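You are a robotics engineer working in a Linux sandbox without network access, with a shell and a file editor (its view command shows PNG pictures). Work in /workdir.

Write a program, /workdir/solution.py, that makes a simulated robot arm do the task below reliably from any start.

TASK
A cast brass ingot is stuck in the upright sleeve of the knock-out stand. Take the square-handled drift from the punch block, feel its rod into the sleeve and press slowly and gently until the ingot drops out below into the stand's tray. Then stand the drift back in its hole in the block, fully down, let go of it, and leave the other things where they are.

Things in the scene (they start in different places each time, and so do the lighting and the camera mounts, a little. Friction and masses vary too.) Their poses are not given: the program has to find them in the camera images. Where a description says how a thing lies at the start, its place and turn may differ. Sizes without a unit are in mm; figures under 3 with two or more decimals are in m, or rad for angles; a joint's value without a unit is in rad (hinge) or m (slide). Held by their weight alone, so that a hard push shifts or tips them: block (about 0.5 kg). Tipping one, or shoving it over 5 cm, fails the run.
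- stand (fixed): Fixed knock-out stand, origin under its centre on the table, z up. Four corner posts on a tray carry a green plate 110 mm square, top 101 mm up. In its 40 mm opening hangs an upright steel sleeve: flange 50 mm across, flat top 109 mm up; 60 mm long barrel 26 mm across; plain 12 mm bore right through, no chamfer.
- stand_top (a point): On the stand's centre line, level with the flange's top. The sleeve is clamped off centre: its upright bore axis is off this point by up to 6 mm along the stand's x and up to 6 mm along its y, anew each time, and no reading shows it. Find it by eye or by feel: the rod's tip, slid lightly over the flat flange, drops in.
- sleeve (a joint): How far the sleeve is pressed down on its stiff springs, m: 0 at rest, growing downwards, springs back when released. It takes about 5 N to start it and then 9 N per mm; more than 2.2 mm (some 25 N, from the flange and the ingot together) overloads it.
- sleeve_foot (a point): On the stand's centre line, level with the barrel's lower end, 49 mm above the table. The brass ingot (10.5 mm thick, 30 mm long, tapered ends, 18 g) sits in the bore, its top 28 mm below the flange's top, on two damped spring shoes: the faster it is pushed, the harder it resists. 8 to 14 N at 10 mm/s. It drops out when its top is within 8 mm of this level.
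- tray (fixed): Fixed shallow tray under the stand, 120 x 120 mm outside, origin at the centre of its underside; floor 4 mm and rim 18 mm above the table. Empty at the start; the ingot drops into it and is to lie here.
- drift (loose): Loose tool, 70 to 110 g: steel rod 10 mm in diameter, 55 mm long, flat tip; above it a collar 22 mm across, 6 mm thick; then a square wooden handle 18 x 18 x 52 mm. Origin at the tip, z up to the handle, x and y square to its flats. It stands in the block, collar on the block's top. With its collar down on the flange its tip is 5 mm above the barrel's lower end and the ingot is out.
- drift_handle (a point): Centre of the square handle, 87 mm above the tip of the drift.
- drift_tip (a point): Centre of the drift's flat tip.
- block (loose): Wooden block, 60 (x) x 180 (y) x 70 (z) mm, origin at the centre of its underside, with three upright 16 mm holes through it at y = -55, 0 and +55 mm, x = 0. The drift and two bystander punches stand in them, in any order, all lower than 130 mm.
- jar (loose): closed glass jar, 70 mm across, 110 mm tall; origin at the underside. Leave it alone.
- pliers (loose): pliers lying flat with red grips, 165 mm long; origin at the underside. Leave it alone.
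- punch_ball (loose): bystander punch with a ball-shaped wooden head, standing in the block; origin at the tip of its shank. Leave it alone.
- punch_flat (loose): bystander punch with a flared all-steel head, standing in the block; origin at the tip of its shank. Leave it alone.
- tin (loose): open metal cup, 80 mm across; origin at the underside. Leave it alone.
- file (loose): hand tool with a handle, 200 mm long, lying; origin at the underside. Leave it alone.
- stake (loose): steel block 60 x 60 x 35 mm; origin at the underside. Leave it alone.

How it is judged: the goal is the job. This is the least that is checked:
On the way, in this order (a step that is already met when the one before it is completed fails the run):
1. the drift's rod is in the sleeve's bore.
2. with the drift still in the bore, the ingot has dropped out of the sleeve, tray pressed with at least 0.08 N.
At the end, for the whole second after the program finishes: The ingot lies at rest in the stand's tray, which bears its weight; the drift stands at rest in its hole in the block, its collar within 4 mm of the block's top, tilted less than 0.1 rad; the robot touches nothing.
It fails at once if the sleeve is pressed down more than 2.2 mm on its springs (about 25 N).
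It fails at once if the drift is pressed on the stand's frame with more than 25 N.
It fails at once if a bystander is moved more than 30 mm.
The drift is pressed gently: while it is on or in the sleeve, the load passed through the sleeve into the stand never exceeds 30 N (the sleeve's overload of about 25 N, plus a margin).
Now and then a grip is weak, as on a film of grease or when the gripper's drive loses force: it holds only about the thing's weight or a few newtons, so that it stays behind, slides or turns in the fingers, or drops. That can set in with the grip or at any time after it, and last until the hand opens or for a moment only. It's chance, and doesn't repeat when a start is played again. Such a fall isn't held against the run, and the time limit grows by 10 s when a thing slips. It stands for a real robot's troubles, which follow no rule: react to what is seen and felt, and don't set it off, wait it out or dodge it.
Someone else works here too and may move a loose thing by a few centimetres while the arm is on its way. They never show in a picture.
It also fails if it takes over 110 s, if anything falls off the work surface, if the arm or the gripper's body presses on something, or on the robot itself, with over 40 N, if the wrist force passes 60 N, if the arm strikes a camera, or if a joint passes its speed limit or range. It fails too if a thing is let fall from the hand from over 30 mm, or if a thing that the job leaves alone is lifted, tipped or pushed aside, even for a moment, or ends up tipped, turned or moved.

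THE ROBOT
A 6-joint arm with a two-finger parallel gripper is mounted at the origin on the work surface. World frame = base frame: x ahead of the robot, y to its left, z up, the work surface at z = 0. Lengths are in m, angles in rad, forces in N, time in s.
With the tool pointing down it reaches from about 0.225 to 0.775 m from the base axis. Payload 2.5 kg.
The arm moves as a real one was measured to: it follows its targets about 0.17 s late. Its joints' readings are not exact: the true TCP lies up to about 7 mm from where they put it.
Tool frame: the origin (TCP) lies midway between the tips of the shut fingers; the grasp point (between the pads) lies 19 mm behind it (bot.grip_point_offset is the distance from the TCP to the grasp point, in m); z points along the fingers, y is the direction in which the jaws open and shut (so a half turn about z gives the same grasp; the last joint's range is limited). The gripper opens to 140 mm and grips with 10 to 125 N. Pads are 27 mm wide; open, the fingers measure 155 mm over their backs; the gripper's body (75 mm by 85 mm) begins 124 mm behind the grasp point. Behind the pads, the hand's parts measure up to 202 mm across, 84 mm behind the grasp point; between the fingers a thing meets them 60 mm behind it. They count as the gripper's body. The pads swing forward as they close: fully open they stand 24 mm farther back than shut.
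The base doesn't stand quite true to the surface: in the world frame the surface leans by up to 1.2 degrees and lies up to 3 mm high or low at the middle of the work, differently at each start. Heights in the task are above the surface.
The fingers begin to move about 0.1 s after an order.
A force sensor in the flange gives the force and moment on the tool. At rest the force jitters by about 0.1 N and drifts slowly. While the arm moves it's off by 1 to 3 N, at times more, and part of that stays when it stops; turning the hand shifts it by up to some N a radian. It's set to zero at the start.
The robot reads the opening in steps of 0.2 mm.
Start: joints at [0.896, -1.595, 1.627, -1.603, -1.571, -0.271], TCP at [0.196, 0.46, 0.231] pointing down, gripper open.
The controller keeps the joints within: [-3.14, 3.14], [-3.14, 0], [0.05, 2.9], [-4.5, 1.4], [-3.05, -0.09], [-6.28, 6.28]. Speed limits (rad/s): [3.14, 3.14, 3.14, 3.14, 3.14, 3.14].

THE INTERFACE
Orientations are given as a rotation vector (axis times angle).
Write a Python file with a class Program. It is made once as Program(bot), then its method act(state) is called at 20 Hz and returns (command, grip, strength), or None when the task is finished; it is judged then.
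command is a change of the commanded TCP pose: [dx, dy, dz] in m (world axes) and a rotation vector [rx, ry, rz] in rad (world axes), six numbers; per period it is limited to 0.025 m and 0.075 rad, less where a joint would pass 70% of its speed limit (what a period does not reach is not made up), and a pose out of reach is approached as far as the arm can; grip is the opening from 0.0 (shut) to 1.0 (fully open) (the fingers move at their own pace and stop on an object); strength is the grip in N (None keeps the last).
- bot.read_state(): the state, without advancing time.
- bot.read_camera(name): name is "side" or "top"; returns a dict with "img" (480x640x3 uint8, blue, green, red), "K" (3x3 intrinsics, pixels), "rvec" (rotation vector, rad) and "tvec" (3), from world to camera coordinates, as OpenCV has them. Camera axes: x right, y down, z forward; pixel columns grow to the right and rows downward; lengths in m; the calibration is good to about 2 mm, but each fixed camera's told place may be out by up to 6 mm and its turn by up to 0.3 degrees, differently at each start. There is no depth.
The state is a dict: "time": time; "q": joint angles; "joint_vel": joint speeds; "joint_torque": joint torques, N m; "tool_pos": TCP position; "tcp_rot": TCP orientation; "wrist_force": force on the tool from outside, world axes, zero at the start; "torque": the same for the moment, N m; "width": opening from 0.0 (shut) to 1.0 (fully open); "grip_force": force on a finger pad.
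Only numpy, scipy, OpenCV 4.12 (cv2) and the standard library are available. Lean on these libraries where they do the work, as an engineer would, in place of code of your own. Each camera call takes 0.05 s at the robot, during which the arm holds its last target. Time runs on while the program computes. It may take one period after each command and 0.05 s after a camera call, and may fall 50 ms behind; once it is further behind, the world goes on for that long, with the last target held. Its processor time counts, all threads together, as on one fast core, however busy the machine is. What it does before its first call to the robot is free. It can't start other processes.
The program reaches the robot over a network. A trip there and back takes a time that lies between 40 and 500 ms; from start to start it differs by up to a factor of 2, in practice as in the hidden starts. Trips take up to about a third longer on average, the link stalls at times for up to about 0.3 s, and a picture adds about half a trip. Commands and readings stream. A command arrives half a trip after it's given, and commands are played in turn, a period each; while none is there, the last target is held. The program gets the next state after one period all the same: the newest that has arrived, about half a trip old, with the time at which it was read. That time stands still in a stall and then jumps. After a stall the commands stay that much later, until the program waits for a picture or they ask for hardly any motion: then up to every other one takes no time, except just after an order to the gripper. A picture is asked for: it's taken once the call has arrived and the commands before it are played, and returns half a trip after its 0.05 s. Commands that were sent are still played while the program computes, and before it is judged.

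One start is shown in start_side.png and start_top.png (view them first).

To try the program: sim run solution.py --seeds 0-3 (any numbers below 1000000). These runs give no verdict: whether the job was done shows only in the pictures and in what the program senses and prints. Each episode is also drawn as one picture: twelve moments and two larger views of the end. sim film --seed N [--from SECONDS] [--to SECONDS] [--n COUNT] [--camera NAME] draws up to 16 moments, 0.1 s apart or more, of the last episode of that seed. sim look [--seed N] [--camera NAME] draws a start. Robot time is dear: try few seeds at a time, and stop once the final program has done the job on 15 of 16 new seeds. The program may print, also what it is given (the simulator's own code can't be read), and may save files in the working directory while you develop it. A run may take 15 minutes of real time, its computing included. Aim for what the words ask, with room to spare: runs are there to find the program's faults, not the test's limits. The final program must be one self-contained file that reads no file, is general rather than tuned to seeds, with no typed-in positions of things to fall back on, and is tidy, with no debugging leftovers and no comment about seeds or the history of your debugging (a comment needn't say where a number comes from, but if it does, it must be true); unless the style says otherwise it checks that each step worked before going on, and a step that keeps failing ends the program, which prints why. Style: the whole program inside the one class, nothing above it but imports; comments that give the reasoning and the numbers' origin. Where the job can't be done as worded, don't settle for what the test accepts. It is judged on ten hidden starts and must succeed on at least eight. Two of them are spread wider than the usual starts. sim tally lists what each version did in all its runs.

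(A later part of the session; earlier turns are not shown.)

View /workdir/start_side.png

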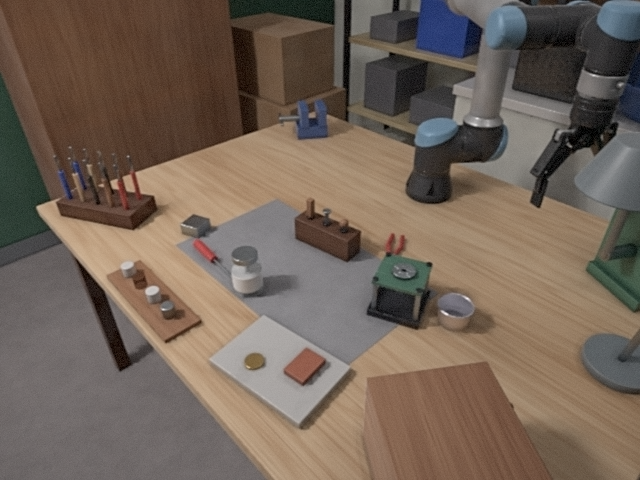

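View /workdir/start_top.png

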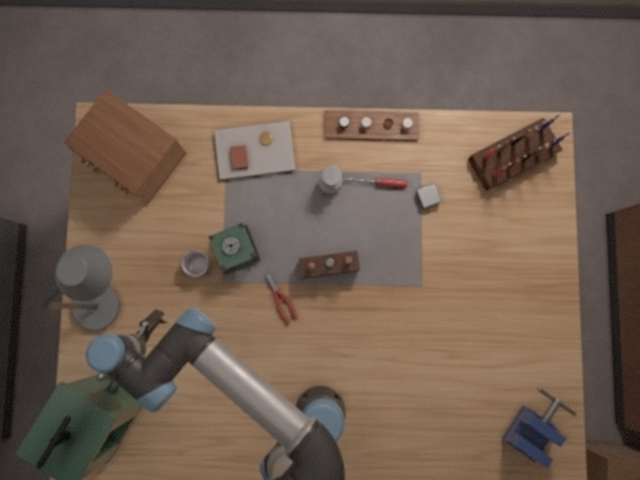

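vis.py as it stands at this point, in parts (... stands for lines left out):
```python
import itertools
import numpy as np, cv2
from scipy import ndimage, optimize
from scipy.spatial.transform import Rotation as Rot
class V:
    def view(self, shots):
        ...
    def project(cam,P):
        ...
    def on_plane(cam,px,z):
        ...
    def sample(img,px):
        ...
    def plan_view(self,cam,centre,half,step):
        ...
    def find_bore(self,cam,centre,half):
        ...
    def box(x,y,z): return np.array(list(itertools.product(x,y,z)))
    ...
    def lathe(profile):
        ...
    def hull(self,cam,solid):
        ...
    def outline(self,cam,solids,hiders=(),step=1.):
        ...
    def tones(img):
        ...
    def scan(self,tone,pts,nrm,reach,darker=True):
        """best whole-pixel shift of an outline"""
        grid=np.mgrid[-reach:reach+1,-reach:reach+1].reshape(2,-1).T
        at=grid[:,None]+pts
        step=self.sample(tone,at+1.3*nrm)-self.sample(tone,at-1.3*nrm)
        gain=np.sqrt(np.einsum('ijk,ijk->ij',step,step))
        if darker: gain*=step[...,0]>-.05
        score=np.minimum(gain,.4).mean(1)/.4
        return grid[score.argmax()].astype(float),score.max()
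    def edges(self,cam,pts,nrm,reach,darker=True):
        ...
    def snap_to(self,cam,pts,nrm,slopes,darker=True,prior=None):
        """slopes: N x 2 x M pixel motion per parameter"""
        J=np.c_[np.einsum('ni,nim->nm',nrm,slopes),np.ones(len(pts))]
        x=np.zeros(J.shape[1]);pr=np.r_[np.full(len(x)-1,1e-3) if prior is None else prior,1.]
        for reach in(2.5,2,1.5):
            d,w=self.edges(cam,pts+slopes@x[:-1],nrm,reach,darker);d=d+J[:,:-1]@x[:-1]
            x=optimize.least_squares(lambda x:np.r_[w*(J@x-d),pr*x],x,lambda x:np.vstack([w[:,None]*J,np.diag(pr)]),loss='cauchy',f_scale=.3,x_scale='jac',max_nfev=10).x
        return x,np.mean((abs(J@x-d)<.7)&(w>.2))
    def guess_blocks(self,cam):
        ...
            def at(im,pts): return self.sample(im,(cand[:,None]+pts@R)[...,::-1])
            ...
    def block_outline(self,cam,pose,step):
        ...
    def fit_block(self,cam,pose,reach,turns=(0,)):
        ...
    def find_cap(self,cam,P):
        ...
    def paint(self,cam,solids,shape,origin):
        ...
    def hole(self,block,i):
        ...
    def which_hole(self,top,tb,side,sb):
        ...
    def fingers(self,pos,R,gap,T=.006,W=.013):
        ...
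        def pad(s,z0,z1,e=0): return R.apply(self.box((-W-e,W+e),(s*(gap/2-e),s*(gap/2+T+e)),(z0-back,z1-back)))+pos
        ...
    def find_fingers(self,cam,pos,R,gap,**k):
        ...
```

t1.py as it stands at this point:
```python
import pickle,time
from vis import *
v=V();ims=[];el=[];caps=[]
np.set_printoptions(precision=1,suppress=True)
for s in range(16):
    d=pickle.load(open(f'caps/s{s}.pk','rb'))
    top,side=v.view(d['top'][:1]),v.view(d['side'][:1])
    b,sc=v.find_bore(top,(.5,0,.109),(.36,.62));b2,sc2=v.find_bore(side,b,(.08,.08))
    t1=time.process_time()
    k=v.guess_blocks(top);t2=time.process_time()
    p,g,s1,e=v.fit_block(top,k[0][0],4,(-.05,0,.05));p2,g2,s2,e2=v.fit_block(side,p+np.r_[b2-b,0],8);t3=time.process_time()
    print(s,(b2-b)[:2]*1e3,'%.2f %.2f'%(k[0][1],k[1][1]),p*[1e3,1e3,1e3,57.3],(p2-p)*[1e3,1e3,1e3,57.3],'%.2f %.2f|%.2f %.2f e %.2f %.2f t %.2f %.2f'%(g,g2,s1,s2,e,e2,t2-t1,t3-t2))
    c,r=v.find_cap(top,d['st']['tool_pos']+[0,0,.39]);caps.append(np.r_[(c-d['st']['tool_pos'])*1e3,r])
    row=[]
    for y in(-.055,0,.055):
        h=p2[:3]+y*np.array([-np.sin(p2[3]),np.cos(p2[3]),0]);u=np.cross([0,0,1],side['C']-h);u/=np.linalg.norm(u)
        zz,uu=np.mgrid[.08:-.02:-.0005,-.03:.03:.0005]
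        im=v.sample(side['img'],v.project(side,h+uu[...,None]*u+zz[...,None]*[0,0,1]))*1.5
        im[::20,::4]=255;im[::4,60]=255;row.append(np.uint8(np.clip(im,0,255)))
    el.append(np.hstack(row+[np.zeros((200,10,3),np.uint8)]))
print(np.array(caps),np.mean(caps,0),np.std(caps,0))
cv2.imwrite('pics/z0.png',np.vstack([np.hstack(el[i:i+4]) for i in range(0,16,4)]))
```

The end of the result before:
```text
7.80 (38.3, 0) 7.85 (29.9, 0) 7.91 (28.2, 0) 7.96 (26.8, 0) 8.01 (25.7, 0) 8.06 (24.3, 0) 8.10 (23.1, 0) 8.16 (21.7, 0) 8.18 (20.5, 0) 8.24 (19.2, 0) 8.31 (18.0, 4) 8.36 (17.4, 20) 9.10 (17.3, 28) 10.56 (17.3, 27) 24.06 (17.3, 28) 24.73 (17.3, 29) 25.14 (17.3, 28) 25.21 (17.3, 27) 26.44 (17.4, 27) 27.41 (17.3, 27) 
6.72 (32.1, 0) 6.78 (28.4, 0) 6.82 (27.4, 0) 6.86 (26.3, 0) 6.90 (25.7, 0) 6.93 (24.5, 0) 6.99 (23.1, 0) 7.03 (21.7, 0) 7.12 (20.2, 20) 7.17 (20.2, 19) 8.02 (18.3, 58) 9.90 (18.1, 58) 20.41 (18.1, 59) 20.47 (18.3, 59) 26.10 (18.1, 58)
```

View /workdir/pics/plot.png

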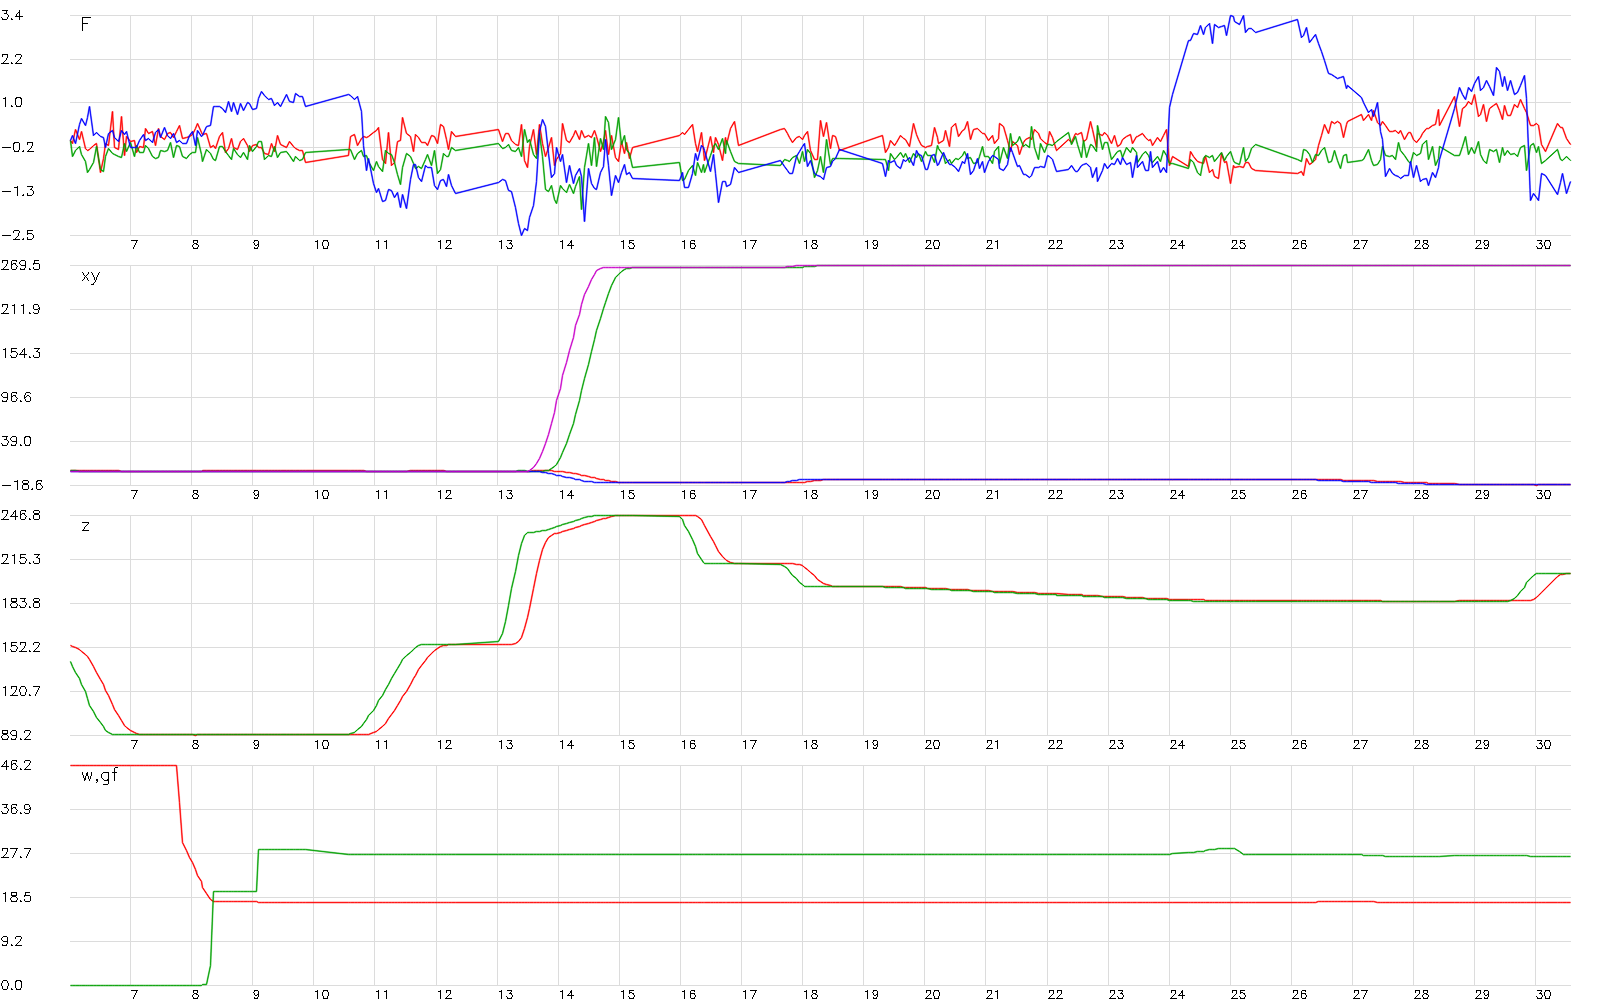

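```bash
cd /workdir; cat > solution.py <<'E'
import itertools

import cv2
import numpy as np
from scipy import ndimage, optimize
from scipy.spatial.transform import Rotation


class Program:
    """Knock the ingot out of the sleeve with the drift and stand the drift back in its block.

    The cameras' told poses and the arm's readings disagree by up to some 15 mm, and the bore
    leaves the rod 1 mm. So each camera is corrected on the spot by looking at the robot itself
    (fingers or rod from the side, the blue wrist cap from above), and the rest is done by feel.
    The job is a generator that yields one command per period. Lengths are in m, forces in N.
    """

    class Failed(Exception):
        """A step cannot be done; the program ends and prints why."""

    class Dropped(Exception):
        """The fingers have closed on nothing while they should hold the drift."""

    DT = 0.05
    UP = np.array([0.0, 0.0, 1.0])

    # From the task's description.
    BLOCK_TOP = 0.070
    FLANGE_TOP = 0.109
    HOLE_PITCH = 0.055
    ROD = 0.055
    INGOT_DEPTH = 0.028    # flange to the ingot's top
    RELEASE_DEPTH = 0.052  # flange to where the ingot drops out: 109 - 49 - 8 mm
    FULL_OPENING = 0.140
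    HANG = 0.068           # TCP to the tip with the handle's centre at the grasp point: 87 - 19 mm

    # Measured in pictures.
    CAP_HEIGHT = 0.375     # blue wrist cap above the TCP
    STEEL_HEAD = 0.042     # the flared head's top above the block
    BALL_CENTRE = 0.026    # the ball's centre above the block

    # Chosen.
    CARRY = 0.155          # tip height under way: everything on the work area is below 130 mm
    HOVER = 0.165          # height of the empty fingers when the side camera measures them
    OPENING = 0.042        # 8 mm clear of the handle's corners, 11 mm of the next punch
    GRIP = 60.0            # holds several times the ingot's 14 N
    TOUCH = 2.5            # well above the sensor's noise in slow motion (about 0.3 N)
    SLIDE = 8.0            # load while feeling for the bore: a third of the sleeve's overload
    PRESS_LIMIT = 17.0     # above the ingot's 14 N, below the sleeve's 25 N

    def __init__(self, bot):
        self.bot = bot
        self.job = self.work()
        self.state = None
        self.forces = []
        self.zero = np.zeros(3)
        self.pos = self.rot = None      # the commanded TCP pose
        self.opening, self.strength = self.FULL_OPENING, self.GRIP
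        self.where = "block"            # the drift: "block", "hand", "sleeve" or "lost"
        self.firm = False               # no slip noticed since the last grip
        self.ingot_out = False
        self.hang = np.array([0.0, 0.0, self.HANG])  # the drift's tip in the tool frame
        self.lean = 0.0                 # the drift's turn about the jaws' axis
        self.fix = {"side": np.zeros(3), "top": np.zeros(3)}  # camera corrections at the block
        self.block = self.slot = None   # (x, y, z of the top's centre, yaw); the drift's hole
        self.bore = None                # the bore's mouth

    def act(self, state):
        self.state = state
        self.forces = self.forces[-7:] + [np.asarray(state["wrist_force"], float)]
        if self.pos is None:
            self.pos = np.array(state["tool_pos"], float)
            self.rot = Rotation.from_rotvec(state["tcp_rot"])
        try:
            command = next(self.job)
        except StopIteration:
            return None
        except self.Failed as why:
            print("Stopped:", why)
            return None
        return command, self.opening / self.FULL_OPENING, self.strength

    def say(self, text):
        print("%5.1f s  %s" % (self.state["time"], text))

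    # ------------------------------------------------------------------ the job

    def work(self):
        """Take the step that fits where the drift is, until the job is done.

        A grip that has slipped is not used for pressing: the drift goes back into the block,
        which also sets it upright, and is gripped afresh.
        """
        self.survey()
        for _ in range(16):
            try:
                if self.where == "block" and self.ingot_out:
                    yield from self.locate_drift()
                    if self.where == "block":
                        self.say("done: ingot out, drift back in its hole")
                        return
                elif self.where == "block":
                    yield from self.take_from_block()
                elif self.where == "sleeve":
                    yield from self.take_from_sleeve()
                elif self.where == "lost":
                    yield from self.locate_drift()
                    if self.where == "lost":
                        raise self.Failed("the drift has fallen")
                elif self.firm and not self.ingot_out:
                    yield from self.knock_out()
                else:
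                    yield from self.put_back()
            except self.Dropped:
                self.say("the drift has left the fingers")
                self.where = "lost"
        raise self.Failed("too many steps had to be repeated")

    def survey(self):
        """Find the bore, the block and the drift's hole in both cameras, as they are told."""
        side, top = self.look("side"), self.look("top")
        self.side_camera = side["C"]
        bore_top = self.find_bore(top, (0.5, 0.0, self.FLANGE_TOP), (0.36, 0.62))
        bore_side = self.find_bore(side, bore_top, (0.08, 0.08))
        self.bore_pixels = self.project(side, bore_side), self.project(top, bore_top)
        self.disagreement = np.r_[bore_side - bore_top, 0.0]
        self.bore = (bore_side + bore_top) / 2
        in_side, in_top = self.find_block(side, top)
        self.slot, steel = self.find_slot(side, in_side, top, in_top)
        self.block_pixels = (self.project(side, in_side[:3]),
                             self.project(top, self.centre_by_heads(top, in_top, steel)))
        self.block = in_side
        self.calibrated = False

    def take_from_block(self):
        self.opening = self.OPENING
        yaw = self.bearing(self.seat()) + np.pi / 4   # the side camera then sees both fingers
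        if not self.calibrated:
            yield from self.travel(self.over(self.seat(), self.HOVER), self.pointing_down(yaw))
            side, top = self.look("side"), self.look("top")
            self.fix = {"side": self.fix_by_fingers(side), "top": self.fix_by_cap(top)}
            self.block[:3] = self.triangulate(self.corrected(side), self.corrected(top),
                                              self.block_pixels, self.BLOCK_TOP)
            self.calibrated = True
        else:
            yield from self.travel(self.over(self.seat(), self.HOVER), self.pointing_down(yaw))
            side = self.look("side")
        if not self.block_in_place(side):
            yield from self.find_moved_block()
            return
        yield from self.take(self.seat())
        yield from self.lift_out(self.seat())
        self.inspect(self.corrected(self.look("side")))

    def take_from_sleeve(self):
        self.opening = self.OPENING
        yield from self.travel(self.bore + 0.085 * self.UP, self.pointing_down(self.facing(self.bore)))
        yield from self.take(self.bore)
        yield from self.lift_out(self.bore)

    def take(self, seat):
        """Grip the handle of the drift whose collar rests on seat."""
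        grasp = seat + (self.HANG - self.ROD) * self.UP
        if self.pos[2] > grasp[2] + 0.02:
            yield from self.move(self.over(seat, seat[2] + 0.070), settle=False)
        yield from self.move(grasp, speed=0.07)
        for _ in range(3):
            yield from self.close_fingers()
            # Square in the pads, the 18 mm handle reads 16.4 mm at this force.
            if 0.012 < self.gap() < 0.0178 and not self.grip_is_weak():
                break
            self.say("poor grip (%.1f mm, %.0f N)" % (1e3 * self.gap(), self.state["grip_force"]))
            if self.gap() < 0.012:
                raise self.Dropped
            if _ < 2:
                yield from self.open_fingers()
        self.where, self.firm = "hand", True
        self.hang, self.lean = np.array([0.0, 0.0, self.HANG]), 0.0
        self.say("gripped (%.1f mm, %.0f N)" % (1e3 * self.gap(), self.state["grip_force"]))

    def lift_out(self, seat):
        """Straight up out of the hole, then on to carrying height, turned for the side camera."""
        yield from self.move(self.over(self.pos, seat[2] + self.hang[2] + 0.008), speed=0.06, settle=False)
        yield from self.move(self.over(self.pos, self.CARRY + self.hang[2]), self.upright(seat))

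    def knock_out(self):
        """Bring the tip into the bore and press the ingot out; give way to put_back on a slip."""
        yield from self.move(*self.holding_at(self.over(self.bore, self.CARRY)))
        side, top = self.look("side"), self.look("top")
        fix = self.fix_by_drift(side, self.fix["side"], 0.006)
        if fix is None:
            return
        self.bore = self.triangulate(self.corrected(side, fix), self.corrected(top, self.fix_by_cap(top)),
                                     self.bore_pixels, self.FLANGE_TOP)
        # The flange's height is known to about 3 mm until it has been touched.
        yield from self.move_tip(self.bore + 0.009 * self.UP, speed=0.08)
        yield from self.tare()
        if (yield from self.lower(self.bore[2] - 0.018, 0.0018, self.TOUCH)):
            if not (yield from self.feel_for_bore(fix)):
                yield from self.lift_out(self.bore)
                return
        self.say("the rod is in the bore")
        yield from self.press()

    def feel_for_bore(self, fix):
        """The tip stands on the flange: slide it, lightly loaded, until it drops in."""
        level = self.tip()[2]
        self.say("touched the flange %.1f mm from the expected height" % (1e3 * (level - self.bore[2])))
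        for _ in range(14):
            yield from self.tick(self.keep_load() * self.UP)
        side = self.look("side")
        fix = self.fix_by_drift(side, fix, 0.003)
        # The sleeve gives 0.3 mm at this load; more is the handle sliding between the pads.
        if fix is None or level - self.tip()[2] > 0.0015:
            self.firm = False
            return False
        # With the flange's height known, the side camera alone tells where the bore is.
        self.bore = self.on_plane(self.corrected(side, fix), self.bore_pixels[0], level)
        arm = (self.rot.apply(self.hang))[:2]
        self.say("bore seen %s mm away" % np.round(1e3 * (self.bore - self.tip())[:2], 1))
        # Turns 1.3 mm apart cannot miss the 2 mm wide patch in which the rod fits.
        angle = np.linspace(0, 2 * np.pi * 4, 400)
        spiral = self.bore[:2] + (0.0013 * angle / (2 * np.pi))[:, None] * np.c_[np.cos(angle), np.sin(angle)]
        path = np.vstack([self.pos[:2] + arm, spiral])
        run = np.r_[0, np.cumsum(np.linalg.norm(np.diff(path, axis=0), axis=1))]
        for s in np.arange(0, run[-1], 0.0035 * self.DT):
            force = self.force()
            if force[2] < 0.4 * self.SLIDE or np.hypot(*force[:2]) > 0.8 * self.SLIDE:
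                # The commands have run on meanwhile: go back to where it was felt.
                yield from self.move(np.r_[self.state["tool_pos"][:2], self.pos[2]], settle=False)
                if not (yield from self.lower(level - 0.010, 0.0016, 0.75 * self.SLIDE)):
                    self.say("dropped in %s mm from where it was seen" % np.round(1e3 * (self.tip() - self.bore)[:2], 1))
                    return True
            if level - self.tip()[2] > 0.003:
                self.firm = False
                return False
            goal = [np.interp(s, run, path[:, k]) for k in (0, 1)] - arm - self.pos[:2]
            yield from self.tick(np.r_[np.clip(goal, -0.0003, 0.0003), self.keep_load()])
        self.say("the bore was not found within 5 mm")
        return False

    def keep_load(self):
        """The height step that holds the sliding load: 10 N/mm and 0.5 s of lag allow 0.1 mm/s per N."""
        return 0.00009 * (self.force()[2] - self.SLIDE) * self.DT

    def press(self):
        """Push the ingot down at up to 5 mm/s until its resistance has come and gone."""
        peak, free_since = 0.0, None
        deadline = self.state["time"] + 25.0
        while True:
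            depth, load = self.bore[2] - self.tip()[2], self.force()[2]
            peak = max(peak, load)
            if depth > self.RELEASE_DEPTH - 0.008 and load < 1.5:
                free_since = free_since or depth
            else:
                free_since = None
            if free_since and peak > self.TOUCH and depth > max(free_since + 0.001, self.RELEASE_DEPTH - 0.002):
                break
            # A slipping handle runs 7 mm before the fingertips bear on the collar.
            if load > self.PRESS_LIMIT or depth > self.ROD + 0.012 or self.state["time"] > deadline:
                break
            yield from self.creep(-np.inf, 0.0026, 0.005)
        self.say("pressed to %.1f mm, peak %.1f N, now %.1f N" % (1e3 * depth, peak, load))
        self.ingot_out = True
        self.bore[:2] = self.tip()[:2]
        yield from self.wait(0.5)
        self.look("side")
        yield from self.lift_out(self.bore)

    def put_back(self):
        """Stand the drift in its hole, collar down, and let go."""
        # Where to try next if the tip meets the block's top: the hole leaves it 3 mm all round.
        misses = [0.0045 * np.array([np.cos(a), np.sin(a), 0.0]) for a in np.arange(6) * np.pi / 3]
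        yield from self.move(*self.holding_at(self.over(self.seat(), self.CARRY)))
        side = self.look("side")
        self.inspect(self.corrected(side))
        if not self.block_in_place(side):
            yield from self.find_moved_block()
            return
        for offset in [np.zeros(3)] + misses:
            seat = self.seat() + offset
            yield from self.move(*self.holding_at(self.over(seat, self.tip(commanded=True)[2])), settle=False)
            yield from self.move_tip(seat + 0.006 * self.UP, speed=0.09)
            yield from self.tare()
            if not (yield from self.lower(seat[2] - 0.011, 0.002, self.TOUCH)):
                break
            self.say("the tip met the block's top")
            yield from self.move(self.pos + 0.008 * self.UP)
        else:
            raise self.Failed("the drift's hole in the block cannot be found")
        yield from self.move_tip(self.over(self.tip(commanded=True), seat[2] - self.ROD + 0.005), speed=0.035)
        seated = yield from self.lower(seat[2] - self.ROD - 0.006, 0.0012, self.TOUCH)
        self.say("collar %s at %.1f mm" % ("down" if seated else "not felt", 1e3 * (self.tip()[2] - seat[2] + self.ROD)))
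        yield from self.move(self.over(self.pos, self.state["tool_pos"][2]), settle=False)
        self.where = "block"
        yield from self.open_fingers()
        yield from self.move(self.over(self.pos, self.HOVER), speed=0.15, settle=False)

    def park(self):
        """Draw back towards the base, out of both cameras' view of the work."""
        yield from self.move(self.over(self.pos, max(self.pos[2], self.CARRY + self.hang[2])), settle=False)
        yield from self.move(np.r_[0.29 * self.pos[:2] / np.hypot(*self.pos[:2]), self.pos[2]])

    def find_moved_block(self):
        self.say("the block is not where it was")
        yield from self.park()
        self.refind_block(self.corrected(self.look("side")), self.corrected(self.look("top")))

    def refind_block(self, side, top):
        """The table is flat, so the block keeps its height and the side camera places it."""
        found = self.find_block(side, top, near=self.block)[0]
        turn = (found[3] - self.block[3] + np.pi / 2) % np.pi - np.pi / 2
        self.block = np.r_[found[:3], self.block[3] + turn]

    def block_in_place(self, side):
        pose, support = self.fit_block(self.corrected(side), self.block, 4)
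        if support < 0.5 or np.linalg.norm(pose[:2] - self.block[:2]) > 0.005:
            return False
        self.block = pose
        return True

    def locate_drift(self):
        """With the hand empty, see whether the drift stands in the block or in the sleeve."""
        self.opening = self.OPENING
        yield from self.park()
        side, top = self.corrected(self.look("side")), self.corrected(self.look("top"))
        self.refind_block(side, top)
        self.where = "lost"
        for name, seat in (("block", self.seat()), ("sleeve", self.bore)):
            if self.handle_stands(top, seat):
                self.where = name

    # ------------------------------------------------------------------ the drift in the hand

    def seat(self):
        return self.hole(self.block, self.slot)

    def hole(self, block, index):
        return block[:3] + self.HOLE_PITCH * (index - 1) * np.array([-np.sin(block[3]), np.cos(block[3]), 0.0])

    def gap(self):
        return self.state["width"] * self.FULL_OPENING

    def grip_is_weak(self):
        return self.state["grip_force"] < 0.7 * self.GRIP

    def tip(self, commanded=False):
        return (self.pos if commanded else self.state["tool_pos"]) + self.rot.apply(self.hang)

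    def bearing(self, point):
        towards = self.side_camera - point[:3]
        return np.arctan2(towards[1], towards[0])

    def facing(self, point):
        """The yaw with one finger's back to the side camera.

        The drift can only slide and turn in the plane of the pads, which is then seen face on.
        """
        return self.bearing(point) + np.pi / 2

    def upright(self, point):
        return self.pointing_down(self.facing(point)) * Rotation.from_euler("y", -self.lean)

    def holding_at(self, tip):
        rot = self.upright(tip)
        return tip - rot.apply(self.hang), rot

    def inspect(self, side):
        """Measure how the drift sits in the fingers; a change since the grip is a slip."""
        seen = self.find_drift(side)
        if seen is None:
            raise self.Failed("the drift cannot be seen in the fingers")
        hang, lean = seen
        self.say("in hand %s mm, %.1f deg" % (np.round(1e3 * hang, 1), np.degrees(lean)))
        if abs(hang[2] - self.HANG) > 0.004 or abs(lean) > np.radians(3):
            self.firm = False
        self.hang = hang
        self.lean = lean if abs(lean) > np.radians(1.5) else 0.0

    def fix_by_drift(self, side, fix, tolerance):
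        """The side camera's correction that puts the tip where the arm has it, or None after a slip."""
        seen = self.find_drift(self.corrected(side, fix))
        if seen is not None:
            self.say("seen %s mm, %.1f deg" % (np.round(1e3 * (seen[0] - self.hang), 1), np.degrees(seen[1])))
        if (seen is None or np.linalg.norm(seen[0] - self.hang) > tolerance
                or abs(seen[1] - self.lean) > np.radians(3)):
            self.say("the drift has moved in the fingers")
            self.firm = False
            return None
        return fix + self.rot.apply(self.hang - seen[0])

    # ------------------------------------------------------------------ motion and touch

    @staticmethod
    def pointing_down(yaw):
        return Rotation.from_euler("xz", [np.pi, yaw])

    @staticmethod
    def over(point, height):
        return np.array([point[0], point[1], height])

    def tick(self, shift=(0.0, 0.0, 0.0), turn=(0.0, 0.0, 0.0)):
        """One period. Every command passes here, so a lost drift is noticed at once."""
        self.pos = self.pos + shift
        self.rot = Rotation.from_rotvec(turn) * self.rot
        yield np.r_[shift, turn]
        if self.where == "hand" and self.gap() < 0.010:
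            raise self.Dropped

    def wait(self, seconds):
        for _ in range(round(seconds / self.DT)):
            yield from self.tick()

    def move(self, pos, rot=None, speed=0.3, settle=True):
        """A straight move with a half-cosine profile, at most 1 m/s^2 so as not to shake the drift."""
        shift = pos - self.pos
        turn = np.zeros(3) if rot is None else (rot * self.rot.inv()).as_rotvec()
        length = np.linalg.norm(shift)
        seconds = max(np.pi / 2 * length / (1.3 * speed), np.pi / 2 * np.linalg.norm(turn) / 1.2,
                      np.pi * np.sqrt(length / 2))
        for part in np.diff(0.5 - 0.5 * np.cos(np.linspace(0, np.pi, int(seconds / self.DT) + 2))):
            yield from self.tick(shift * part, turn * part)
        if settle:
            for _ in range(40):
                off = (Rotation.from_rotvec(self.state["tcp_rot"]) * self.rot.inv()).magnitude()
                if np.linalg.norm(self.state["tool_pos"] - self.pos) < 0.0004 and off < 0.004:
                    break
                yield from self.tick()

    def move_tip(self, tip, speed):
        yield from self.move(tip - self.rot.apply(self.hang), speed=speed)

    def travel(self, pos, rot):
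        yield from self.move(pos, rot, speed=0.35)

    def tare(self):
        """The sensor's offset changes with every move and turn, so it is taken anew before each touch."""
        yield from self.wait(0.3)
        self.zero = np.mean(self.forces[-6:], axis=0)

    def force(self):
        return np.mean(self.forces[-2:], axis=0) - self.zero

    def creep(self, floor, lead, speed):
        """One period downwards, never more than lead below the last reported height.

        Readings are old and the link may stall; the lead bounds the force all the same, since the
        arm yields 1 mm to 15 N. A side load above the noise is the wall of a hole: give way to it.
        """
        goal = max(floor, self.tip()[2] - lead) - self.tip(commanded=True)[2]
        side = self.force()[:2]
        size = np.hypot(*side)
        give = 0.00015 * self.DT * side * max(size - 0.8, 0.0) / max(size, 0.8)
        yield from self.tick(np.r_[give, np.clip(goal, -speed * self.DT, 0.0)])

    def lower(self, floor, lead, limit):
        """Lower the tip to floor; True if it met more than limit on the way."""
        for _ in range(400):
            if self.force()[2] > limit:
                return True
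            if self.tip()[2] < floor + lead / 2:
                return False
            yield from self.creep(floor, lead, lead / 0.4)
        raise self.Failed("the arm does not follow its commands")

    def close_fingers(self):
        """Slowly and softly first, so that the handle turns square to the pads and the block stays put."""
        self.strength = 15.0
        for opening in np.linspace(0.030, 0.012, 13):
            self.opening = opening
            yield from self.tick()
        self.opening = 0.0
        yield from self.wait(0.1)
        self.strength = self.GRIP
        for _ in range(24):
            yield from self.tick()
            if not self.grip_is_weak():
                break
        yield from self.wait(0.15)

    def open_fingers(self):
        self.opening = self.OPENING
        for _ in range(60):
            yield from self.tick()
            if self.gap() > self.OPENING - 0.004:
                return
        raise self.Failed("the fingers do not open")

    # ------------------------------------------------------------------ camera geometry

    def look(self, name):
        shot = self.bot.read_camera(name)
        rot = cv2.Rodrigues(np.asarray(shot["rvec"], float))[0]
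        return {"name": name, "img": np.float32(shot["img"]), "K": np.asarray(shot["K"], float),
                "R": rot, "C": -rot.T @ np.ravel(shot["tvec"])}

    def corrected(self, cam, fix=None):
        """The camera shifted into the arm's own coordinates; near one spot a shift covers all errors."""
        return dict(cam, C=cam["C"] + (self.fix[cam["name"]] if fix is None else fix))

    @staticmethod
    def project(cam, points):
        q = (np.asarray(points) - cam["C"]) @ cam["R"].T @ cam["K"].T
        return q[..., :2] / q[..., 2:]

    @staticmethod
    def on_plane(cam, pixel, height):
        ray = cam["R"].T @ np.linalg.solve(cam["K"], [pixel[0], pixel[1], 1.0])
        return cam["C"] + ray * (height - cam["C"][2]) / ray[2]

    def triangulate(self, side, top, pixels, nominal):
        """The point on the side camera's ray (the better corrected one) nearest the top camera's ray."""
        def miss(height):
            return np.sum((self.project(top, self.on_plane(side, pixels[0], height)) - pixels[1]) ** 2)
        height = optimize.minimize_scalar(miss, bounds=(nominal - 0.02, nominal + 0.02), method="bounded").x
        self.say("triangulated %.1f, miss %.1f px" % (1e3 * (height - nominal), np.sqrt(miss(height))))
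        return self.on_plane(side, pixels[0], height)

    @staticmethod
    def sample(img, pixels):
        grid = np.float32(pixels).reshape(-1, pixels.shape[-2], 2)
        values = cv2.remap(img, grid, None, cv2.INTER_LINEAR, borderMode=cv2.BORDER_REPLICATE)
        return values.reshape(pixels.shape[:-1] + img.shape[2:])

    def plan_view(self, cam, centre, half, step):
        """The picture resampled on a level plane, and the point under each of its cells."""
        x, y = (centre[k] + np.arange(-half[k], half[k] + step / 2, step) for k in (0, 1))
        points = np.stack(np.meshgrid(x, y, [centre[2]], indexing="ij"), -1)[:, :, 0]
        return self.sample(cam["img"], self.project(cam, points)), points

    # ------------------------------------------------------------------ fitting outlines

    @staticmethod
    def box(x, y, z):
        return np.array(list(itertools.product(x, y, z)))

    @staticmethod
    def lathe(*profile):
        a = np.linspace(0, 2 * np.pi, 20, endpoint=False)
        return np.vstack([np.c_[r * np.cos(a), r * np.sin(a), np.full(20, z)] for r, z in profile])

    def hull(self, cam, solid):
        return cv2.convexHull(np.float32(self.project(cam, solid)))[:, 0]

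    def outline(self, cam, solids, hiders, step):
        """Pixels along the joint silhouette of convex solids, clear of the hiders, and outward normals."""
        hulls = [self.hull(cam, solid) for solid in solids + hiders]
        points, normals = [], []
        for i, hull in enumerate(hulls[:len(solids)]):
            sides = np.roll(hull, -1, 0) - hull
            lengths = np.linalg.norm(sides, axis=1)
            run = np.r_[0, np.cumsum(lengths)]
            s = np.arange(step / 2, run[-1], step)
            k = np.searchsorted(run, s) - 1
            along = sides[k] / lengths[k, None]
            p = hull[k] + along * (s - run[k])[:, None]
            n = np.c_[along[:, 1], -along[:, 0]]
            n *= np.sign(((p - hull.mean(0)) * n).sum(1))[:, None]
            others = hulls[:i] + hulls[i + 1:]
            keep = [all(cv2.pointPolygonTest(o, (x, y), True) < -1.0 for o in others) for x, y in p.tolist()]
            points.append(p[keep])
            normals.append(n[keep])
        return np.vstack(points), np.vstack(normals)

    @staticmethod
    def tones(img):
        """Log brightness and two colour ratios: steps in these depend little on the lighting."""
        b, g, r = cv2.split(cv2.GaussianBlur(img, (0, 0), 0.6))
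        light = (b + g + r) / 3 + 15
        return cv2.merge([np.log(light), 2 * (r - g) / light, 2 * (g - b) / light])

    def scan(self, tones, points, normals, shifts, dark=True, enough=0.4):
        """The shift that lays most of an outline on edges, and a score from 0 to 1."""
        at = shifts[:, None] + points
        step = self.sample(tones, at + 1.3 * normals) - self.sample(tones, at - 1.3 * normals)
        strength = np.sqrt(np.einsum("ijk,ijk->ij", step, step))
        if dark:
            strength *= step[..., 0] > -0.05
        score = np.minimum(strength / enough, 1.0).mean(1)
        return shifts[score.argmax()], score.max()

    @staticmethod
    def square(reach):
        return np.mgrid[-reach:reach + 1, -reach:reach + 1].reshape(2, -1).T.astype(float)

    def edges(self, cam, points, normals, reach, dark):
        """Distance along each normal to the strongest edge, to a fraction of a pixel, and its weight."""
        s = np.arange(-reach - 1, reach + 1.01, 0.25)
        profile = self.sample(cam["img"], points[:, None] + s[:, None] * normals[:, None])
        profile = ndimage.gaussian_filter1d(profile, 1.0, axis=0)
        step, s = profile[:, 8:] - profile[:, :-8], s[4:-4]
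        strength = np.linalg.norm(step, axis=-1)
        if dark:
            strength *= step.mean(-1) > -3
        weight = np.minimum(2 * strength.max(1) / (profile.mean((1, 2)) + 15), 1.0)
        strength *= abs(s - s[strength.argmax(1), None]) < 1.3
        crest = np.clip(strength - 0.6 * strength.max(1, keepdims=True), 0, None) + 1e-9
        return (crest * s).sum(1) / crest.sum(1), weight

    def snap(self, cam, points, normals, dark=True, reaches=(2.5, 2.0, 1.5)):
        """Lay an outline on the edges: its shift, its turn about its centre, and the share that fits.

        A free margin all round takes up the way blur makes dark things look thinner.
        """
        arm = points - points.mean(0)
        slopes = np.dstack([np.tile(np.eye(2), (len(points), 1, 1)), arm[:, ::-1] * [-1, 1]])
        return self.snap_along(cam, points, normals, slopes, dark, reaches)

    def snap_along(self, cam, points, normals, slopes, dark=True, reaches=(2.5, 2.0, 1.5)):
        jac = np.c_[np.einsum("ni,nim->nm", normals, slopes), np.ones(len(points))]
        x = np.zeros(jac.shape[1])
        prior = np.r_[np.full(len(x) - 1, 1e-3), 1.0]
        for reach in reaches:
            distance, weight = self.edges(cam, points + slopes @ x[:-1], normals, reach, dark)
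            distance += jac[:, :-1] @ x[:-1]
            a, b = np.vstack([weight[:, None] * jac, np.diag(prior)]), np.r_[weight * distance, 0 * prior]
            x = optimize.least_squares(lambda v: a @ v - b, x, lambda v: a.copy(), loss="cauchy",
                                       f_scale=0.3, x_scale="jac", max_nfev=10).x
        return x[:-1], np.mean((abs(jac @ x - distance) < 0.7) & (weight > 0.2))

    # ------------------------------------------------------------------ finding things

    def find_bore(self, cam, centre, half):
        """The dark dot in the grey disc (50 mm) on the green plate (110 mm)."""
        img, points = self.plan_view(cam, centre, half, 0.002)
        green = (img[..., 1] - np.maximum(img[..., 0], img[..., 2])) / (img.mean(-1) + 10)
        r = np.hypot(*np.mgrid[-23:24, -23:24]) * 0.002
        disc, ring = r < 0.021, (r > 0.031) & (r < 0.046)
        score = cv2.filter2D(np.clip(green / 0.15, 0, 1), -1, ring / ring.sum() - disc / disc.sum())
        if score.max() < 0.35:
            raise self.Failed("the %s camera does not show the stand" % cam["name"])
        flange = points[np.unravel_index(score.argmax(), score.shape)]
        img, points = self.plan_view(cam, flange, (0.025, 0.025), 0.0005)
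        light = img.mean(-1)
        dots = cv2.GaussianBlur(np.minimum(light, np.median(light)), (0, 0), 6)
        inner = np.linalg.norm(points - flange, axis=-1) < 0.013
        bore = points[inner][dots[inner].argmin()]
        for _ in range(5):
            d = np.linalg.norm(points - bore, axis=-1)
            steel = np.percentile(light[(d > 0.009) & (d < 0.014)], 30)
            darkness = np.clip(steel - light - 0.15 * (steel - light[d < 0.004].min()), 1e-6, None)
            bore = np.average(points[d < 0.009], axis=0, weights=darkness[d < 0.009])
        return bore

    def guess_blocks(self, top, height):
        """Likely poses, best first: a dark reddish 60 x 180 mm patch with light heads, lighter around."""
        cell = 0.003
        img, points = self.plan_view(top, (0.5, 0.0, height), (0.40, 0.70), cell)
        img = cv2.GaussianBlur(img, (0, 0), 0.7)
        light = np.log(img.mean(-1) + 5)
        red = (img[..., 2] - img[..., 1]) / (img.mean(-1) + 10)
        dark = np.float32((light < np.median(light) - 0.15) & (red > 0.06))
        within_reach = np.hypot(points[..., 0], points[..., 1]) < 0.8
        cells = 2.0 * np.argwhere(((cv2.blur(dark, (17, 17)) > 0.4) & within_reach)[::2, ::2])
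        if not len(cells):
            return
        brightest = cv2.dilate(light, np.ones((5, 5), np.uint8))
        face = [(x, y) for x in (-0.021, 0.021) for y in np.linspace(-0.08, 0.08, 7)]
        face += [(0, y) for y in (-0.08, -0.028, 0.028, 0.08)]
        rim = [(x, y) for x in (-0.04, 0.04) for y in np.linspace(-0.075, 0.075, 6)]
        rim += [(x, y) for x in (-0.02, 0, 0.02) for y in (-0.1, 0.1)]
        holes = [(0, k * self.HOLE_PITCH) for k in (-1, 0, 1)]
        yaws, scores = np.radians(np.arange(-90, 90, 5)), []
        for yaw in yaws:
            turn = np.array([[np.cos(yaw), np.sin(yaw)], [-np.sin(yaw), np.cos(yaw)]]) / cell
            wood, tint, around, heads = (
                self.sample(layer, (cells[:, None] + np.array(spots) @ turn)[..., ::-1])
                for layer, spots in ((light, face), (red, face), (light, rim), (brightest, holes)))
            level = np.median(wood, axis=1, keepdims=True)
            scores.append(np.minimum(heads - level, 0.4).mean(1) + 2 * np.minimum(around - level, 0.3).mean(1)
                          - 2 * abs(wood - level).mean(1) + 2 * np.minimum(tint, 0.2).mean(1))
        scores = np.array(scores)
        for _ in range(8):
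            j, i = np.unravel_index(scores.argmax(), scores.shape)
            yield np.r_[points[tuple(cells[i].astype(int))], yaws[j]]
            scores[:, np.linalg.norm(cells - cells[i], axis=1) < 0.04 / cell] = -np.inf

    def find_block(self, side, top, near=None):
        """The block's pose in each camera: the first guess whose outline both cameras bear out."""
        for guess in self.guess_blocks(top, self.BLOCK_TOP if near is None else near[2]):
            if near is not None and np.linalg.norm(guess[:2] - near[:2]) > 0.15:
                continue
            in_top, from_top = self.fit_block(top, guess, 4, (-0.05, 0.0, 0.05))
            start = in_top + (self.disagreement if near is None else 0.0)
            in_side, from_side = self.fit_block(side, start, 8)
            if from_top > 0.45 and from_side > 0.5:
                return in_side, in_top
        raise self.Failed("the cameras do not show the block")

    def block_body(self, pose):
        corners = self.box((-0.03, 0.03), (-0.09, 0.09), (-self.BLOCK_TOP, 0.0))
        return Rotation.from_euler("z", pose[3]).apply(corners) + pose[:3]

    def block_outline(self, cam, pose, step):
        heads = [self.lathe((0.012, 0.0), (0.012, 0.05)) + self.hole(pose, i) for i in range(3)]
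        return self.outline(cam, [self.block_body(pose)], heads, step)

    def fit_block(self, cam, pose, reach, turns=(0.0,)):
        """Fit x, y and yaw to the block's silhouette; also the share of it that lies on edges."""
        tones, trials = self.tones(cam["img"]), []
        for turn in turns:
            points, normals = self.block_outline(cam, pose + [0, 0, 0, turn], 3.0)
            trials.append(self.scan(tones, points, normals, self.square(reach)) + (turn,))
        shift, _, turn = max(trials, key=lambda trial: trial[1])
        pose = np.r_[self.on_plane(cam, self.project(cam, pose[:3]) + shift, pose[2]), pose[3] + turn]
        for _ in range(2):
            points, normals = self.block_outline(cam, pose, 1.0)
            # How each outline point moves with x, y and yaw: an affine map fitted to the corners.
            corners = self.project(cam, self.block_body(pose))
            moved = [self.project(cam, self.block_body(pose + 1e-3 * np.eye(4)[k])) for k in (0, 1, 3)]
            motion = (np.stack(moved, -1) - corners[..., None]).reshape(8, 6) / 1e-3
            affine = np.linalg.lstsq(np.c_[corners, np.ones(8)], motion, rcond=None)[0]
            slopes = (np.c_[points, np.ones(len(points))] @ affine).reshape(-1, 2, 3)
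            (dx, dy, dyaw), support = self.snap_along(cam, points, normals, slopes)
            pose = pose + [dx, dy, 0.0, dyaw]
        return pose, support

    def centre_by_heads(self, top, pose, steel):
        """The block's centre from above by its three light heads, which shadows disturb less than its rim."""
        offsets = []
        for i in range(3):
            height = self.BALL_CENTRE if i not in (steel, self.slot) else self.STEEL_HEAD + 0.006 * (i == self.slot)
            centre = head = self.hole(pose, i) + height * self.UP
            img, points = self.plan_view(top, head, (0.024, 0.024), 0.001)
            light = img.mean(-1)
            for _ in range(4):
                near = np.linalg.norm(points - centre, axis=-1) < 0.016
                low, high = np.percentile(light[near], (25, 90))
                weights = np.clip((light[near] - low) / (high - low) - 0.3, 1e-6, 0.3)
                centre = np.average(points[near], axis=0, weights=weights)
            offsets.append(centre - head)
        return pose[:3] + np.mean(offsets, axis=0)

    def warmth(self, cam, point):
        """Red less blue over brightness around a point: about 0.5 on the handles' wood, 0.1 on steel."""
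        b, g, r = self.sample(cam["img"], self.project(cam, point + self.lathe((0.004, 0.0)))).mean(0)
        return 3 * (r - b) / (b + g + r), (b + g + r) / 3

    def handle_stands(self, top, seat):
        warmth, light = self.warmth(top, seat + 0.052 * self.UP)
        wood = np.median([self.warmth(top, self.hole(self.block, i))[1] for i in (-0.45, 0.5, 1.5, 2.45)])
        self.say("warmth %.2f light %.2f" % (warmth, light / wood))
        return warmth > 0.35 and light > 1.15 * wood

    def find_slot(self, side, in_side, top, in_top):
        """Which hole holds the drift, and which the steel punch.

        From above only the steel head stands out. For the other two, both orders are drawn as the
        side camera would see them, and the one whose wood lies on the redder pixels is taken.
        """
        steel = int(np.argmin([self.warmth(top, self.hole(in_top, i) + self.STEEL_HEAD * self.UP)[0]
                               for i in range(3)]))
        other, wood = 1, 2
        collar = (self.lathe((0.011, 0.0), (0.011, 0.006)), other)
        sphere = [(0.012 * np.cos(a), self.BALL_CENTRE + 0.012 * np.sin(a)) for a in np.linspace(-1.4, 1.4, 7)]
        flat = [collar, (self.lathe((0.006, 0.0), (0.006, 0.036)), other),
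                (self.lathe((0.012, 0.036), (0.012, self.STEEL_HEAD)), other)]
        ball = [collar, (self.lathe((0.006, 0.0), (0.006, 0.02)), other), (self.lathe(*sphere), wood)]
        drift = [collar, (self.lathe((0.009, 0.006), (0.009, 0.058)), wood)]
        far_first = sorted(range(3), key=lambda i: -np.linalg.norm(self.hole(in_side, i) - side["C"]))
        origin, zoom, size = self.project(side, in_side[:3]) - 60, 3, 360
        slots, drawings = [i for i in range(3) if i != steel], []
        for slot in slots:
            parts = [(self.block_body(in_side), other)]
            for i in far_first:
                shape = flat if i == steel else drift if i == slot else ball
                parts += [(solid + self.hole(in_side, i), label) for solid, label in shape]
            drawing = np.zeros((size, size), np.uint8)
            for solid, label in parts:
                cv2.fillConvexPoly(drawing, np.int32(np.round((self.hull(side, solid) - origin) * zoom)), label)
            drawings.append(drawing)
        img = self.sample(side["img"], origin + np.dstack(np.meshgrid(np.arange(size), np.arange(size))) / zoom)
        redness = img[..., 2] - img[..., 0]
        votes = [redness[(drawings[k] == wood) & (drawings[1 - k] == other)].mean() for k in (0, 1)]
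        return slots[int(np.argmax(votes))], steel

    def pads(self, low, high, margin=0.0):
        """The two fingertips, 26 x 6 mm in the pictures, from low to high above their ends."""
        half = self.gap() / 2
        back = 0.024 * (self.gap() / self.FULL_OPENING) ** 2   # they swing back 24 mm when fully open
        boxes = [self.box((-0.013 - margin, 0.013 + margin), (s * (half - margin), s * (half + 0.006 + margin)),
                          (-low - back, -high - back)) for s in (-1, 1)]
        return [self.rot.apply(corners) + self.state["tool_pos"] for corners in boxes]

    def fix_by_fingers(self, side):
        """The side camera's correction that puts the open fingers where the arm has them."""
        points, normals = self.outline(side, self.pads(0.0, 0.04), self.pads(0.028, 0.07, 0.004), 0.7)
        shift, _ = self.scan(self.tones(side["img"]), points, normals, self.square(10))
        fine, support = self.snap_along(side, points + shift, normals, np.tile(np.eye(2), (len(points), 1, 1)))
        if support < 0.5:
            raise self.Failed("the side camera does not show the fingers")
        distance = (self.state["tool_pos"] - side["C"]) @ side["R"][2]
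        return -side["R"].T @ np.r_[shift + fine, 0.0] * distance / side["K"][0, 0]

    def fix_by_cap(self, top):
        """The top camera's correction from the round blue cap, which lies on the tool's axis."""
        cap = self.state["tool_pos"] - self.rot.apply([0.0, 0.0, self.CAP_HEIGHT])
        img, points = self.plan_view(top, cap, (0.07, 0.07), 0.001)
        blue = (img[..., 0] - img[..., 2]) / (img.mean(-1) + 10) > 0.15
        labels = cv2.connectedComponents(np.uint8(blue))[1]
        patch = labels == labels[70, 70]
        if not blue[70, 70] or not 30 < np.sqrt(patch.sum() / np.pi) < 42:   # its radius is 36 mm
            raise self.Failed("the top camera does not show the wrist's cap")
        return cap - points[patch].mean(0)

    def drift_outline(self, side, hang, lean, step):
        frame = self.rot * Rotation.from_euler("y", lean)
        tip = self.state["tool_pos"] + self.rot.apply(hang)
        rod, collar, handle = (frame.apply(self.lathe((r, -low), (r, -high))) + tip for r, low, high in (
            (0.005, 0.0, self.ROD), (0.011, self.ROD, self.ROD + 0.006), (0.010, self.ROD + 0.006, 0.113)))
        return self.outline(side, [rod, collar], [handle] + self.pads(0.0, 0.06), step)

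    def find_drift(self, side):
        """The tip's place and the rod's lean in the plane of the pads, or None if no rod is seen."""
        tones, trials = self.tones(side["img"]), []
        origin = self.state["tool_pos"]
        per_metre = np.column_stack([self.project(side, origin + self.rot.apply(1e-3 * np.eye(3)[k]))
                                     - self.project(side, origin) for k in (0, 2)]) / 1e-3
        # It can slide up to the collar or down to the handle's end, and swing about the pads.
        slides = np.mgrid[-0.012:0.0121:0.001, -0.012:0.045:0.0015].reshape(2, -1).T
        for lean in np.radians(np.r_[-30:-6:3, -6:6:1.5, 6:31:3]):
            hang = np.array([np.sin(lean), 0.0, np.cos(lean)]) * (self.HANG + 0.015) - [0.0, 0.0, 0.015]
            points, normals = self.drift_outline(side, hang, lean, 1.5)
            shift, score = self.scan(tones, points, normals, slides @ per_metre.T, dark=False, enough=0.3)
            dx, dz = np.linalg.solve(per_metre, shift)
            trials.append((score, hang + [dx, 0.0, dz], lean))
        score, hang, lean = max(trials, key=lambda trial: trial[0])
        for _ in range(2):
            points, normals = self.drift_outline(side, hang, lean, 0.7)
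            tip = origin + self.rot.apply(hang)
            scale = np.column_stack([self.project(side, tip + self.rot.apply(1e-3 * np.eye(3)[k]))
                                     - self.project(side, tip) for k in (0, 2)]) / 1e-3
            x, z = np.linalg.solve(scale, (points - self.project(side, tip)).T)
            slopes = np.dstack([np.tile(scale, (len(points), 1, 1)), np.c_[z, 0 * x] @ scale.T])
            (dx, dz, turn), support = self.snap_along(side, points, normals, slopes, False, (1.2, 1.0))
            hang, lean = hang + [dx, 0.0, dz], lean + turn
        self.say("drift score %.2f support %.2f" % (score, support))
        return (hang, lean) if score > 0.4 else None
E
cat > harness.py <<'E'

import pickle, traceback
Base = Program
class Program(Base):
    def __init__(s, bot):
        Base.__init__(s, bot); s.log=[]; s.pics=[]
    def look(s, name):
        c = Base.look(s, name)
        s.pics.append(dict(cam=dict(c,img=np.uint8(c['img'])),state=s.state,rot=s.rot,hang=s.hang,fix=dict(s.fix),where=s.where,block=None if s.block is None else s.block.copy(),bore=None if s.bore is None else s.bore.copy()))
        return c
    def act(s, st):
        try: r = Base.act(s, st)
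        except Exception:
            print(traceback.format_exc()); r=None
        s.log.append((st, s.pos.copy()))
        if r is None or len(s.log)%400==0: pickle.dump((s.log,s.pics),open('caps/last_%s.pk'%TAG,'wb'))
        return r
E
cat > go.sh <<'E'
#!/bin/bash
# usage: go.sh [extra.py] seeds...
X=/dev/null; [[ $1 == *.py ]] && { X=$1; shift; }
one(){ s=$1; { cat solution.py; echo "TAG='$s'"; cat harness.py $X; } > dev/d$s.py; sim run dev/d$s.py --seeds $s > dev/o$s.txt 2>&1; }
mkdir -p dev; n=0
for s in "$@"; do one $s & n=$((n+1)); (( n%4==0 )) && wait; done; wait
for s in "$@"; do grep -v "^1 run" dev/o$s.txt; done
E
chmod +x go.sh
cat > t1.py <<'E'
import pickle,time,numpy as np
from solution import Program
np.set_printoptions(precision=1,suppress=True)
truth=[1,1,1,2,0,2,1,1,0,0,0,0,1,0,1,1]
class B:
    def __init__(s,d):s.d=d
    def read_camera(s,n):return s.d[n][0]
for s in range(16):
    d=pickle.load(open(f'caps/s{s}.pk','rb'));p=Program(B(d));p.state=d['st'];t=time.process_time();p.survey();t=time.process_time()-t
    side,top=p.look('side'),p.look('top');a,b=p.find_block(side,top);h=p.on_plane(top,p.block_pixels[1],.07)
    u=np.cross([0,0,1],side['C']-a[:3]);u/=np.linalg.norm(u)
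    n=[np.linalg.norm(g[:2]-b[:2])<.02 for g in p.guess_blocks(top,.07)].index(True)
    print(s,p.slot==truth[s],n,'%.2f'%t,(h-b[:3])[:2]*1e3,'lat resid outline %.1f heads %.1f'%((a[:3]-b[:3]-p.disagreement[:3])@u*1e3,(a[:3]-h-p.disagreement[:3])@u*1e3))
E
python3 t1.py
```

```text
0 True 0 0.16 [ 4.  -0.4] lat resid outline -2.4 heads 1.0
1 True 0 0.20 [ 4.2 -1.3] lat resid outline 3.1 heads 6.5
Traceback (most recent call last):
  File "/workdir/t1.py", line 12, in <module>
    n=[np.linalg.norm(g[:2]-b[:2])<.02 for g in p.guess_blocks(top,.07)].index(True)
ValueError: True is not in list
```

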